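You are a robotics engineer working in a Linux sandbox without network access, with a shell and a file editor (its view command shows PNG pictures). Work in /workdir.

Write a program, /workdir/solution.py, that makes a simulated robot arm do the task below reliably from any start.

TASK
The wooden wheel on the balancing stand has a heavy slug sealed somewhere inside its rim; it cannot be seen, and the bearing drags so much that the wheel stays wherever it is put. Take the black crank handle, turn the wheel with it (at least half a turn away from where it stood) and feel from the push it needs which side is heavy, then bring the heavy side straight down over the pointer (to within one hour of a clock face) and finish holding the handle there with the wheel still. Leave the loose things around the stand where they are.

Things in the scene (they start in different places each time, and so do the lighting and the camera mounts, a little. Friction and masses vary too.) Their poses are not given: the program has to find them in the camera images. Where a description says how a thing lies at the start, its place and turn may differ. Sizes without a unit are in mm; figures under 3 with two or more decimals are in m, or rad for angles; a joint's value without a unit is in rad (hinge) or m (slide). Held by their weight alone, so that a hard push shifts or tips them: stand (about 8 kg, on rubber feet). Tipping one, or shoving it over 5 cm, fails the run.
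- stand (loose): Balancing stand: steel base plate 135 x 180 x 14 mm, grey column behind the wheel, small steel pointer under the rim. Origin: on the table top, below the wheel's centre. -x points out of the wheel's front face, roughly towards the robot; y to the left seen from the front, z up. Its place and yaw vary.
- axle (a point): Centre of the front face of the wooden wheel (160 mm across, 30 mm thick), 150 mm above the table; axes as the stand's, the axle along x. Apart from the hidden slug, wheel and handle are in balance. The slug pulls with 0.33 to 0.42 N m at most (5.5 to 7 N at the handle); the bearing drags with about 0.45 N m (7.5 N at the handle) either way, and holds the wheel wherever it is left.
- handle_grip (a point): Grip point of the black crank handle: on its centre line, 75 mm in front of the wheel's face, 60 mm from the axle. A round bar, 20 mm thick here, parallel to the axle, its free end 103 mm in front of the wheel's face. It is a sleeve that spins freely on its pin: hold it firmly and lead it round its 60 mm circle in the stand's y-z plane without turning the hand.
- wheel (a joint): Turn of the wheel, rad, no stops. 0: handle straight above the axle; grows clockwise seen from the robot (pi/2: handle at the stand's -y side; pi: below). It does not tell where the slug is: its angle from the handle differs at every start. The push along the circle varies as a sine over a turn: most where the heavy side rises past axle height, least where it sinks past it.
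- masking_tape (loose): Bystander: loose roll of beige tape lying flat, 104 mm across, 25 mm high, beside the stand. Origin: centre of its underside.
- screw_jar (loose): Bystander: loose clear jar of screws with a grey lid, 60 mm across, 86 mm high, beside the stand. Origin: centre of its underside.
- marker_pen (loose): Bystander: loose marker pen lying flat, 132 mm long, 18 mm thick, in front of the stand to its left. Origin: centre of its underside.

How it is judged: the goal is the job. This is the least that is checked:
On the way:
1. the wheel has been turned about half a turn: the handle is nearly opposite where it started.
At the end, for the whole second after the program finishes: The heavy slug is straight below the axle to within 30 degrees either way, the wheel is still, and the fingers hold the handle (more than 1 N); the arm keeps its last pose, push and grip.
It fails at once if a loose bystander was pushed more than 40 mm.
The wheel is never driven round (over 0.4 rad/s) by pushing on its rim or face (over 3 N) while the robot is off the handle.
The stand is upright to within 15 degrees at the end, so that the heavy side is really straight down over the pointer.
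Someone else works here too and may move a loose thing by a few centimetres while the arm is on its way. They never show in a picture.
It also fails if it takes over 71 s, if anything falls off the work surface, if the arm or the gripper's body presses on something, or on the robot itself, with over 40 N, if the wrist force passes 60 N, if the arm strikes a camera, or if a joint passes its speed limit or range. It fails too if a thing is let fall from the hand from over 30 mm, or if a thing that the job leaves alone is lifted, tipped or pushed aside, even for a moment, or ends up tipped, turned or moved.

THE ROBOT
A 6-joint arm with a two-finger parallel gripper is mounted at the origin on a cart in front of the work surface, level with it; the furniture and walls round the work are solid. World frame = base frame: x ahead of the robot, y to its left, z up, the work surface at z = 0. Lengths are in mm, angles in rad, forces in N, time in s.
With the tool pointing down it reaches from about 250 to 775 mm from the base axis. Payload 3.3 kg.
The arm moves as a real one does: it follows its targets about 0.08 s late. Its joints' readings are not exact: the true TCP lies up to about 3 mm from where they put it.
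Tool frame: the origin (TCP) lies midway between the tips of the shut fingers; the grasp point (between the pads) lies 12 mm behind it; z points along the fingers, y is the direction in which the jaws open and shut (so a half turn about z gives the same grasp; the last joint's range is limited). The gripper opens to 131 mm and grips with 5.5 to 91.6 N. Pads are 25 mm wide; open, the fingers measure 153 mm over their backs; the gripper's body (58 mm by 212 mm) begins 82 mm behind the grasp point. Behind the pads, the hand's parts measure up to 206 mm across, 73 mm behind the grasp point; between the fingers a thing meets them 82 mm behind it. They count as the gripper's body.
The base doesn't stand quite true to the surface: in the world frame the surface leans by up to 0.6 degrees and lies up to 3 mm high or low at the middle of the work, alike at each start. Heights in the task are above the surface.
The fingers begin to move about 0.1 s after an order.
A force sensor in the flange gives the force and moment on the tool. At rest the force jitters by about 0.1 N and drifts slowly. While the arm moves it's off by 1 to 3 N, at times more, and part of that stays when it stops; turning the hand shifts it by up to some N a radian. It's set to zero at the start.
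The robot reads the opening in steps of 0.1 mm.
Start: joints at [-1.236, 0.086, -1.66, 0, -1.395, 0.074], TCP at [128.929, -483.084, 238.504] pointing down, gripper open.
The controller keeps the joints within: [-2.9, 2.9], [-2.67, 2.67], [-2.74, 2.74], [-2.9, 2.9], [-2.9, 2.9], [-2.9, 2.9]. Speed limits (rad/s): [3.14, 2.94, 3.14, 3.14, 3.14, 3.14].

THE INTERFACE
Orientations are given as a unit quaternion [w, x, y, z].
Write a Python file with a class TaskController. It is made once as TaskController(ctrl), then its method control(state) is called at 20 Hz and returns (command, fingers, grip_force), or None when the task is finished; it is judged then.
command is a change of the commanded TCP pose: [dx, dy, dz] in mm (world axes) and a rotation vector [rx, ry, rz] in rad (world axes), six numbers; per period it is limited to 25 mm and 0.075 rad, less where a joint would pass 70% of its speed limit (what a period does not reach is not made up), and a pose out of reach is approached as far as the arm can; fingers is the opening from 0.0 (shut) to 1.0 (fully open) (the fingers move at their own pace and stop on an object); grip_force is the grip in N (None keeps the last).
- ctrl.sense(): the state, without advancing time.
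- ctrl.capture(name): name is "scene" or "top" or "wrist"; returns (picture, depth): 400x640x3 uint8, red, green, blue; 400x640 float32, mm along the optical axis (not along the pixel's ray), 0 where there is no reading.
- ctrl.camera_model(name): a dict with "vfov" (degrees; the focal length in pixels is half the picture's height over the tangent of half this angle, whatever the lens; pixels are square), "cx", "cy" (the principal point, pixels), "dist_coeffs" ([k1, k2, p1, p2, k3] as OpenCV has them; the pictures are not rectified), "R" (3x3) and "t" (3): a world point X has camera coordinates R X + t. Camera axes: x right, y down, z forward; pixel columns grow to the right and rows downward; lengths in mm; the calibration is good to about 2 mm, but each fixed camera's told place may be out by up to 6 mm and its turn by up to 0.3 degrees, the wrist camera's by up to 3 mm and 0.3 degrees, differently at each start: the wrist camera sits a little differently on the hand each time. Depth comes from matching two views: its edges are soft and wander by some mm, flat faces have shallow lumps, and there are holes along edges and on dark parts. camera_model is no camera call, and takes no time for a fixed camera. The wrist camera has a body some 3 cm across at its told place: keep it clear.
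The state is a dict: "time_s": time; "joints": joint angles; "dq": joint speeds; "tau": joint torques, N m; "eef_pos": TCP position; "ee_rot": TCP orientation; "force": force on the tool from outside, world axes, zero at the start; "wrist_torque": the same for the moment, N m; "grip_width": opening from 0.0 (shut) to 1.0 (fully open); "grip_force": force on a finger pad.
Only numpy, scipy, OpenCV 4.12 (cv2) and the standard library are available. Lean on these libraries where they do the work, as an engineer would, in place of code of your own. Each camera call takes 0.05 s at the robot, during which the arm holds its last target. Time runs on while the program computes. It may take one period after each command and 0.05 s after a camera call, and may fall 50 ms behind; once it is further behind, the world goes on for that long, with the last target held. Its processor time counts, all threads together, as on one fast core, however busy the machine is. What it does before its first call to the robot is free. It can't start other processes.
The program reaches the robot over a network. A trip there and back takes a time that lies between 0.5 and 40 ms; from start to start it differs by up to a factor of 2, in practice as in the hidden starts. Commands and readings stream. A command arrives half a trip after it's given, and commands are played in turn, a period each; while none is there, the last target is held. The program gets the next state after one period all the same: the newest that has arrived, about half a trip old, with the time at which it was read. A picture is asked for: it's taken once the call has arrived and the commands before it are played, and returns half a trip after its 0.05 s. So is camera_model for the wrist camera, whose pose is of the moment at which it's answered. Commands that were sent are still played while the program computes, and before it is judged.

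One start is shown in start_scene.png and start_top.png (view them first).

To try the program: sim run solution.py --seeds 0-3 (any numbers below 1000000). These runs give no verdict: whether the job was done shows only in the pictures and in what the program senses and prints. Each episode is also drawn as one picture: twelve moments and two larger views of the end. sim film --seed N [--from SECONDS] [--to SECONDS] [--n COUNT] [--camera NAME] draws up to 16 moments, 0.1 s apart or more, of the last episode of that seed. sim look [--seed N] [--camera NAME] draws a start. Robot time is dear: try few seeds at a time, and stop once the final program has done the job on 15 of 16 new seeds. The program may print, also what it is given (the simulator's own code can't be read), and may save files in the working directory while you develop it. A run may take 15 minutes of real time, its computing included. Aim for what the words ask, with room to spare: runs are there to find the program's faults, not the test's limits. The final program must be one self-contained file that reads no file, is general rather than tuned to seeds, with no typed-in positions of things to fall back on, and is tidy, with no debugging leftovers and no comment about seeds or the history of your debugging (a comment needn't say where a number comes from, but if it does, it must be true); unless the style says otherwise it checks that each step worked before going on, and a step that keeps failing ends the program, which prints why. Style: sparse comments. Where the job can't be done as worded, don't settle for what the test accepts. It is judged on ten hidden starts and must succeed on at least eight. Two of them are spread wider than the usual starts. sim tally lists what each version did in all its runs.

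View /workdir/start_scene.png

View /workdir/start_top.png

```bash
cd /workdir; ls -la; sim --help; sim run --help; sim look --help; sim film --help; nproc; python3 -V
```

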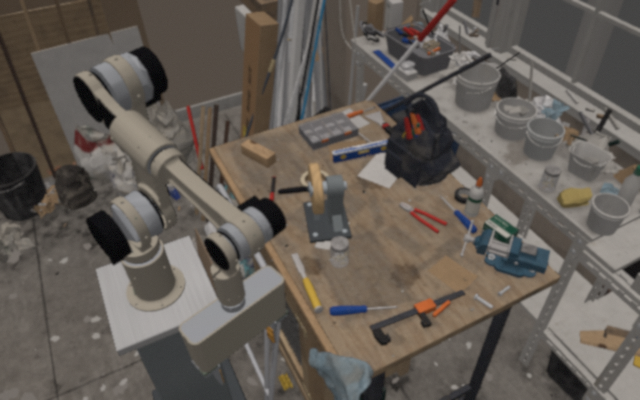

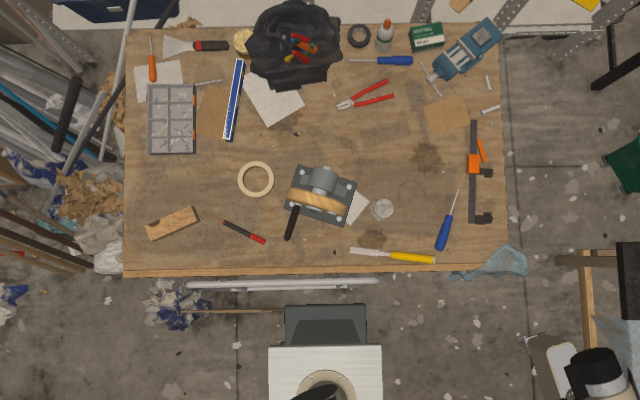

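```text
total 712
drwxr-xr-x  3 agent agent   4096 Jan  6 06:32 .
drwxr-xr-x 23 root  root    4096 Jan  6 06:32 ..
drwxr-xr-x  2 agent agent   4096 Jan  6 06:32 pics
-rw-r--r--  1 agent agent 354200 Jan  1  1970 start_scene.png
-rw-r--r--  1 agent agent 359672 Jan  1  1970 start_top.png
usage: sim [-h] {run,look,film,tally} ...

positional arguments:
  {run,look,film,tally}

options:
  -h, --help            show this help message and exit
usage: sim run [-h] [--seeds SEEDS] [--film] program

positional arguments:
  program

options:
  -h, --help     show this help message and exit
  --seeds SEEDS
  --film
usage: sim look [-h] [--seed SEED] [--camera CAMERA]

options:
  -h, --help       show this help message and exit
  --seed SEED
  --camera CAMERA
usage: sim film [-h] [--seed SEED] [--from START] [--to STOP] [--n N]
                [--camera CAMERA]

options:
  -h, --help       show this help message and exit
  --seed SEED
  --from START
  --to STOP
  --n N
  --camera CAMERA
4
Python 3.13.15
```

```bash
cd /workdir; mkdir -p d; cat > probe.py <<'E'
import numpy as np, pickle, time, glob
class TaskController:
    def __init__(s, ctrl):
        s.c=ctrl
        o={'state':ctrl.sense()}
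        for n in ['top','scene','wrist']:
            o[n]=ctrl.capture(n)+(ctrl.camera_model(n),)
            print(n,o[n][2])
        print(o['state'])
        pickle.dump(o,open('d/p%d.pk'%len(glob.glob('d/p*.pk')),'wb'))
    def control(s,st): return None
E
sim run probe.py --seeds 0-3; ls d pics; python3 -c "import matplotlib"
```

```text
seed 0: ran (1.52 s)
  peaks (forces smoothed over 0.04 s; joint_speed as a share of its limit): {'wrist_N': 0.02, 'joint_speed': 0.0}
  printed:
    top {'vfov': 43.27728151325795, 'cx': 323.57641963519717, 'cy': 199.25034164557272, 'dist_coeffs': array([0.0101758, 0.       , 0.       , 0.       , 0.       ]), 'R': array([[ 2.68827118e-03, -9.99995912e-01,  9.74475785e-04],
           [-9.97123083e-01, -2.75436445e-03, -7.57493910e-02],
           [ 7.57517654e-02, -7.68037395e-04, -9.97126411e-01]]), 't': array([  -7.85495432,  581.64165181, 1410.22283709])}
    scene {'vfov': 41.60812467564582, 'cx': 322.06030944461145, 'cy': 195.76905322615738, 'dist_coeffs': array([-0.03143962,  0.        ,  0.        ,  0.        ,  0.        ]), 'R': array([[ 0.89218598, -0.45042006, -0.03355522],
           [-0.33049229, -0.6003835 , -0.72822696],
           [ 0.30786203,  0.66080362, -0.68451409]]), 't': array([-497.28217241,  262.37348268, 1569.40549417])}
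    wrist {'vfov': 56.846041750046275, 'cx': 324.581173643021, 'cy': 202.45033455060602, 'dist_coeffs': array([-0.007374,  0.      ,  0.      ,  0.      ,  0.      ]), 'R': array([[-0.96617932, -0.25786932, -0.00096935],
           [-0.24901938,  0.93203092,  0.26326358],
           [-0.06698414,  0.25460121, -0.96472346]]), 't': array([ 23.27466781, 447.87702418, 558.96431358])}
    {'time_s': 0.0, 'joints': array([-1.23601658e+00,  8.64877391e-02, -1.66076604e+00,  1.14398350e-04,
           -1.39520262e+00,  7.39680286e-02]), 'dq': array([ 1.45478229e-03, -7.23548442e-04, -2.76732952e-03, -1.11386335e-03,
           -2.13649774e-03,  8.70253967e-05]), 'tau': array([ 1.90092577e-01, -2.84378807e+01,  2.30772380e+01, -9.51725498e-01,
            1.58066293e-02,  2.79677611e-03]), 'eef_pos': array([ 128.88579344, -482.8664915 ,  238.08868479]), 'ee_rot': array([-2.84120146e-04,  7.93046438e-01, -6.09161027e-01, -3.30091896e-04]), 'force': array([0., 0., 0.]), 'wrist_torque': array([-6.27189659e-05, -8.82475888e-04,  5.33818842e-04]), 'grip_force': 0.0, 'grip_width': 0.9998932764140877}
seed 1: ran (1.56 s)
  peaks (forces smoothed over 0.04 s; joint_speed as a share of its limit): {'wrist_N': 0.02, 'joint_speed': 0.0}
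  printed:
    top {'vfov': 43.27728151325795, 'cx': 323.57641963519717, 'cy': 199.25034164557272, 'dist_coeffs': array([0.0101758, 0.       , 0.       , 0.       , 0.       ]), 'R': array([[-0.01923645, -0.99980297,  0.0048963 ],
           [-0.99850405,  0.0189603 , -0.05128527],
           [ 0.05118233, -0.00587553, -0.99867204]]), 't': array([ -13.83622528,  546.63402746, 1419.53160571])}
    scene {'vfov': 41.60812467564582, 'cx': 322.06030944461145, 'cy': 195.76905322615738, 'dist_coeffs': array([-0.03143962,  0.        ,  0.        ,  0.        ,  0.        ]), 'R': array([[ 0.89564667, -0.44463309, -0.01088371],
           [-0.31056241, -0.60768964, -0.73093385],
           [ 0.31838346,  0.65803854, -0.68236152]]), 't': array([-525.67352069,  274.79604434, 1547.6384765 ])}
    wrist {'vfov': 56.846041750046275, 'cx': 324.581173643021, 'cy': 202.45033455060602, 'dist_coeffs': array([-0.007374,  0.      ,  0.      ,  0.      ,  0.      ]), 'R': array([[-0.96617939, -0.25786905, -0.00096911],
           [-0.24901905,  0.93203098,  0.2632637 ],
           [-0.06698431,  0.25460129, -0.96472343]]), 't': array([ 23.27550565, 447.87759466, 558.96245764])}
    {'time_s': 0.0, 'joints': array([-1.23600162e+00,  8.65014478e-02, -1.66078690e+00,  9.95088553e-05,
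           -1.39519839e+00,  7.40075944e-02]), 'dq': array([-4.36334750e-04,  6.09557179e-04, -2.36398686e-03, -8.95174044e-05,
            3.12589067e-03,  2.47318081e-03]), 'tau': array([ 1.91618471e-01, -2.84471078e+01,  2.30807206e+01, -9.50680521e-01,
            2.35822463e-02,  6.53479945e-03]), 'eef_pos': array([ 128.88558048, -482.8587303 ,  238.07289878]), 'ee_rot': array([-2.86311248e-04,  7.93039732e-01, -6.09169748e-01, -3.46805205e-04]), 'force': array([0., 0., 0.]), 'wrist_torque': array([0.0102284 , 0.00681854, 0.00385417]), 'grip_force': 0.0, 'grip_width': 0.9998932764140877}
seed 2: ran (1.52 s)
  peaks (forces smoothed over 0.04 s; joint_speed as a share of its limit): {'wrist_N': 0.02, 'joint_speed': 0.0}
  printed:
    top {'vfov': 43.27728151325795, 'cx': 323.57641963519717, 'cy': 199.25034164557272, 'dist_coeffs': array([0.0101758, 0.       , 0.       , 0.       , 0.       ]), 'R': array([[-0.0294262 , -0.99955075, -0.00569181],
           [-0.99690677,  0.02976257, -0.07273981],
           [ 0.07287653,  0.00353374, -0.99733471]]), 't': array([  -1.47705249,  565.99626009, 1437.41359064])}
    scene {'vfov': 41.60812467564582, 'cx': 322.06030944461145, 'cy': 195.76905322615738, 'dist_coeffs': array([-0.03143962,  0.        ,  0.        ,  0.        ,  0.        ]), 'R': array([[ 0.90007569, -0.43570106, -0.00532271],
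           [-0.30275086, -0.61654713, -0.72678164],
           [ 0.31337783,  0.65576994, -0.68684796]]), 't': array([-512.62850978,  246.12339745, 1574.07282154])}
    wrist {'vfov': 56.846041750046275, 'cx': 324.581173643021, 'cy': 202.45033455060602, 'dist_coeffs': array([-0.007374,  0.      ,  0.      ,  0.      ,  0.      ]), 'R': array([[-0.96617932, -0.25786932, -0.00096935],
           [-0.24901938,  0.93203092,  0.26326358],
           [-0.06698414,  0.25460121, -0.96472346]]), 't': array([ 23.27698966, 447.88004288, 558.96067792])}
    {'time_s': 0.0, 'joints': array([-1.23598149e+00,  8.65019598e-02, -1.66077728e+00,  1.13003434e-04,
           -1.39521467e+00,  7.40195951e-02]), 'dq': array([-0.00077736, -0.00109786,  0.00171033,  0.00101099,  0.0018008 ,
           -0.00192382]), 'tau': array([ 1.90117855e-01, -2.84533103e+01,  2.30769630e+01, -9.51865773e-01,
            1.64451117e-02, -5.08647740e-03]), 'eef_pos': array([ 128.89912788, -482.85304643,  238.07644837]), 'ee_rot': array([-2.93825274e-04,  7.93041488e-01, -6.09167458e-01, -3.46158779e-04]), 'force': array([0., 0., 0.]), 'wrist_torque': array([-0.00015702,  0.00148596,  0.00112055]), 'grip_force': 0.0, 'grip_width': 0.9998932764140877}
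seed 3: ran (1.54 s)
  peaks (forces smoothed over 0.04 s; joint_speed as a share of its limit): {'wrist_N': 0.02, 'joint_speed': 0.0}
  printed:
    top {'vfov': 43.27728151325795, 'cx': 323.57641963519717, 'cy': 199.25034164557272, 'dist_coeffs': array([0.0101758, 0.       , 0.       , 0.       , 0.       ]), 'R': array([[-0.01253471, -0.99991356, -0.00396889],
           [-0.99818506,  0.01274666, -0.05885674],
           [ 0.05890225,  0.00322393, -0.99825855]]), 't': array([ -12.04003254,  560.58148021, 1439.07302001])}
    scene {'vfov': 41.60812467564582, 'cx': 322.06030944461145, 'cy': 195.76905322615738, 'dist_coeffs': array([-0.03143962,  0.        ,  0.        ,  0.        ,  0.        ]), 'R': array([[ 0.91085536, -0.41257545,  0.01113601],
           [-0.27465236, -0.62605693, -0.72980737],
           [ 0.30807238,  0.66169042, -0.68356213]]), 't': array([-512.2239591 ,  251.22518849, 1568.87972724])}
    wrist {'vfov': 56.846041750046275, 'cx': 324.581173643021, 'cy': 202.45033455060602, 'dist_coeffs': array([-0.007374,  0.      ,  0.      ,  0.      ,  0.      ]), 'R': array([[-0.96617943, -0.25786891, -0.00096925],
           [-0.24901895,  0.932031  ,  0.26326371],
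           [-0.06698416,  0.25460134, -0.96472342]]), 't': array([ 23.27532334, 447.87817872, 558.96342813])}
    {'time_s': 0.0, 'joints': array([-1.23599600e+00,  8.64992683e-02, -1.66079222e+00,  1.11303512e-04,
           -1.39517826e+00,  7.39997127e-02]), 'dq': array([-0.00122773,  0.00149386,  0.00027056,  0.00155536, -0.00039649,
           -0.00128162]), 'tau': array([ 1.84228525e-01, -2.84637312e+01,  2.30753778e+01, -9.43971493e-01,
            1.97655687e-02, -1.02691260e-03]), 'eef_pos': array([ 128.89366266, -482.86111797,  238.07092226]), 'ee_rot': array([-2.86501856e-04,  7.93043219e-01, -6.09165213e-01, -3.36516145e-04]), 'force': array([0., 0., 0.]), 'wrist_torque': array([-0.00805225,  0.0012612 ,  0.00613843]), 'grip_force': 0.0, 'grip_width': 0.9998932764140877}
4 run
d:
p0.pk
p1.pk
p2.pk
p3.pk

pics:
Traceback (most recent call last):
  File "<string>", line 1, in <module>
    import matplotlib
ModuleNotFoundError: No module named 'matplotlib'
```

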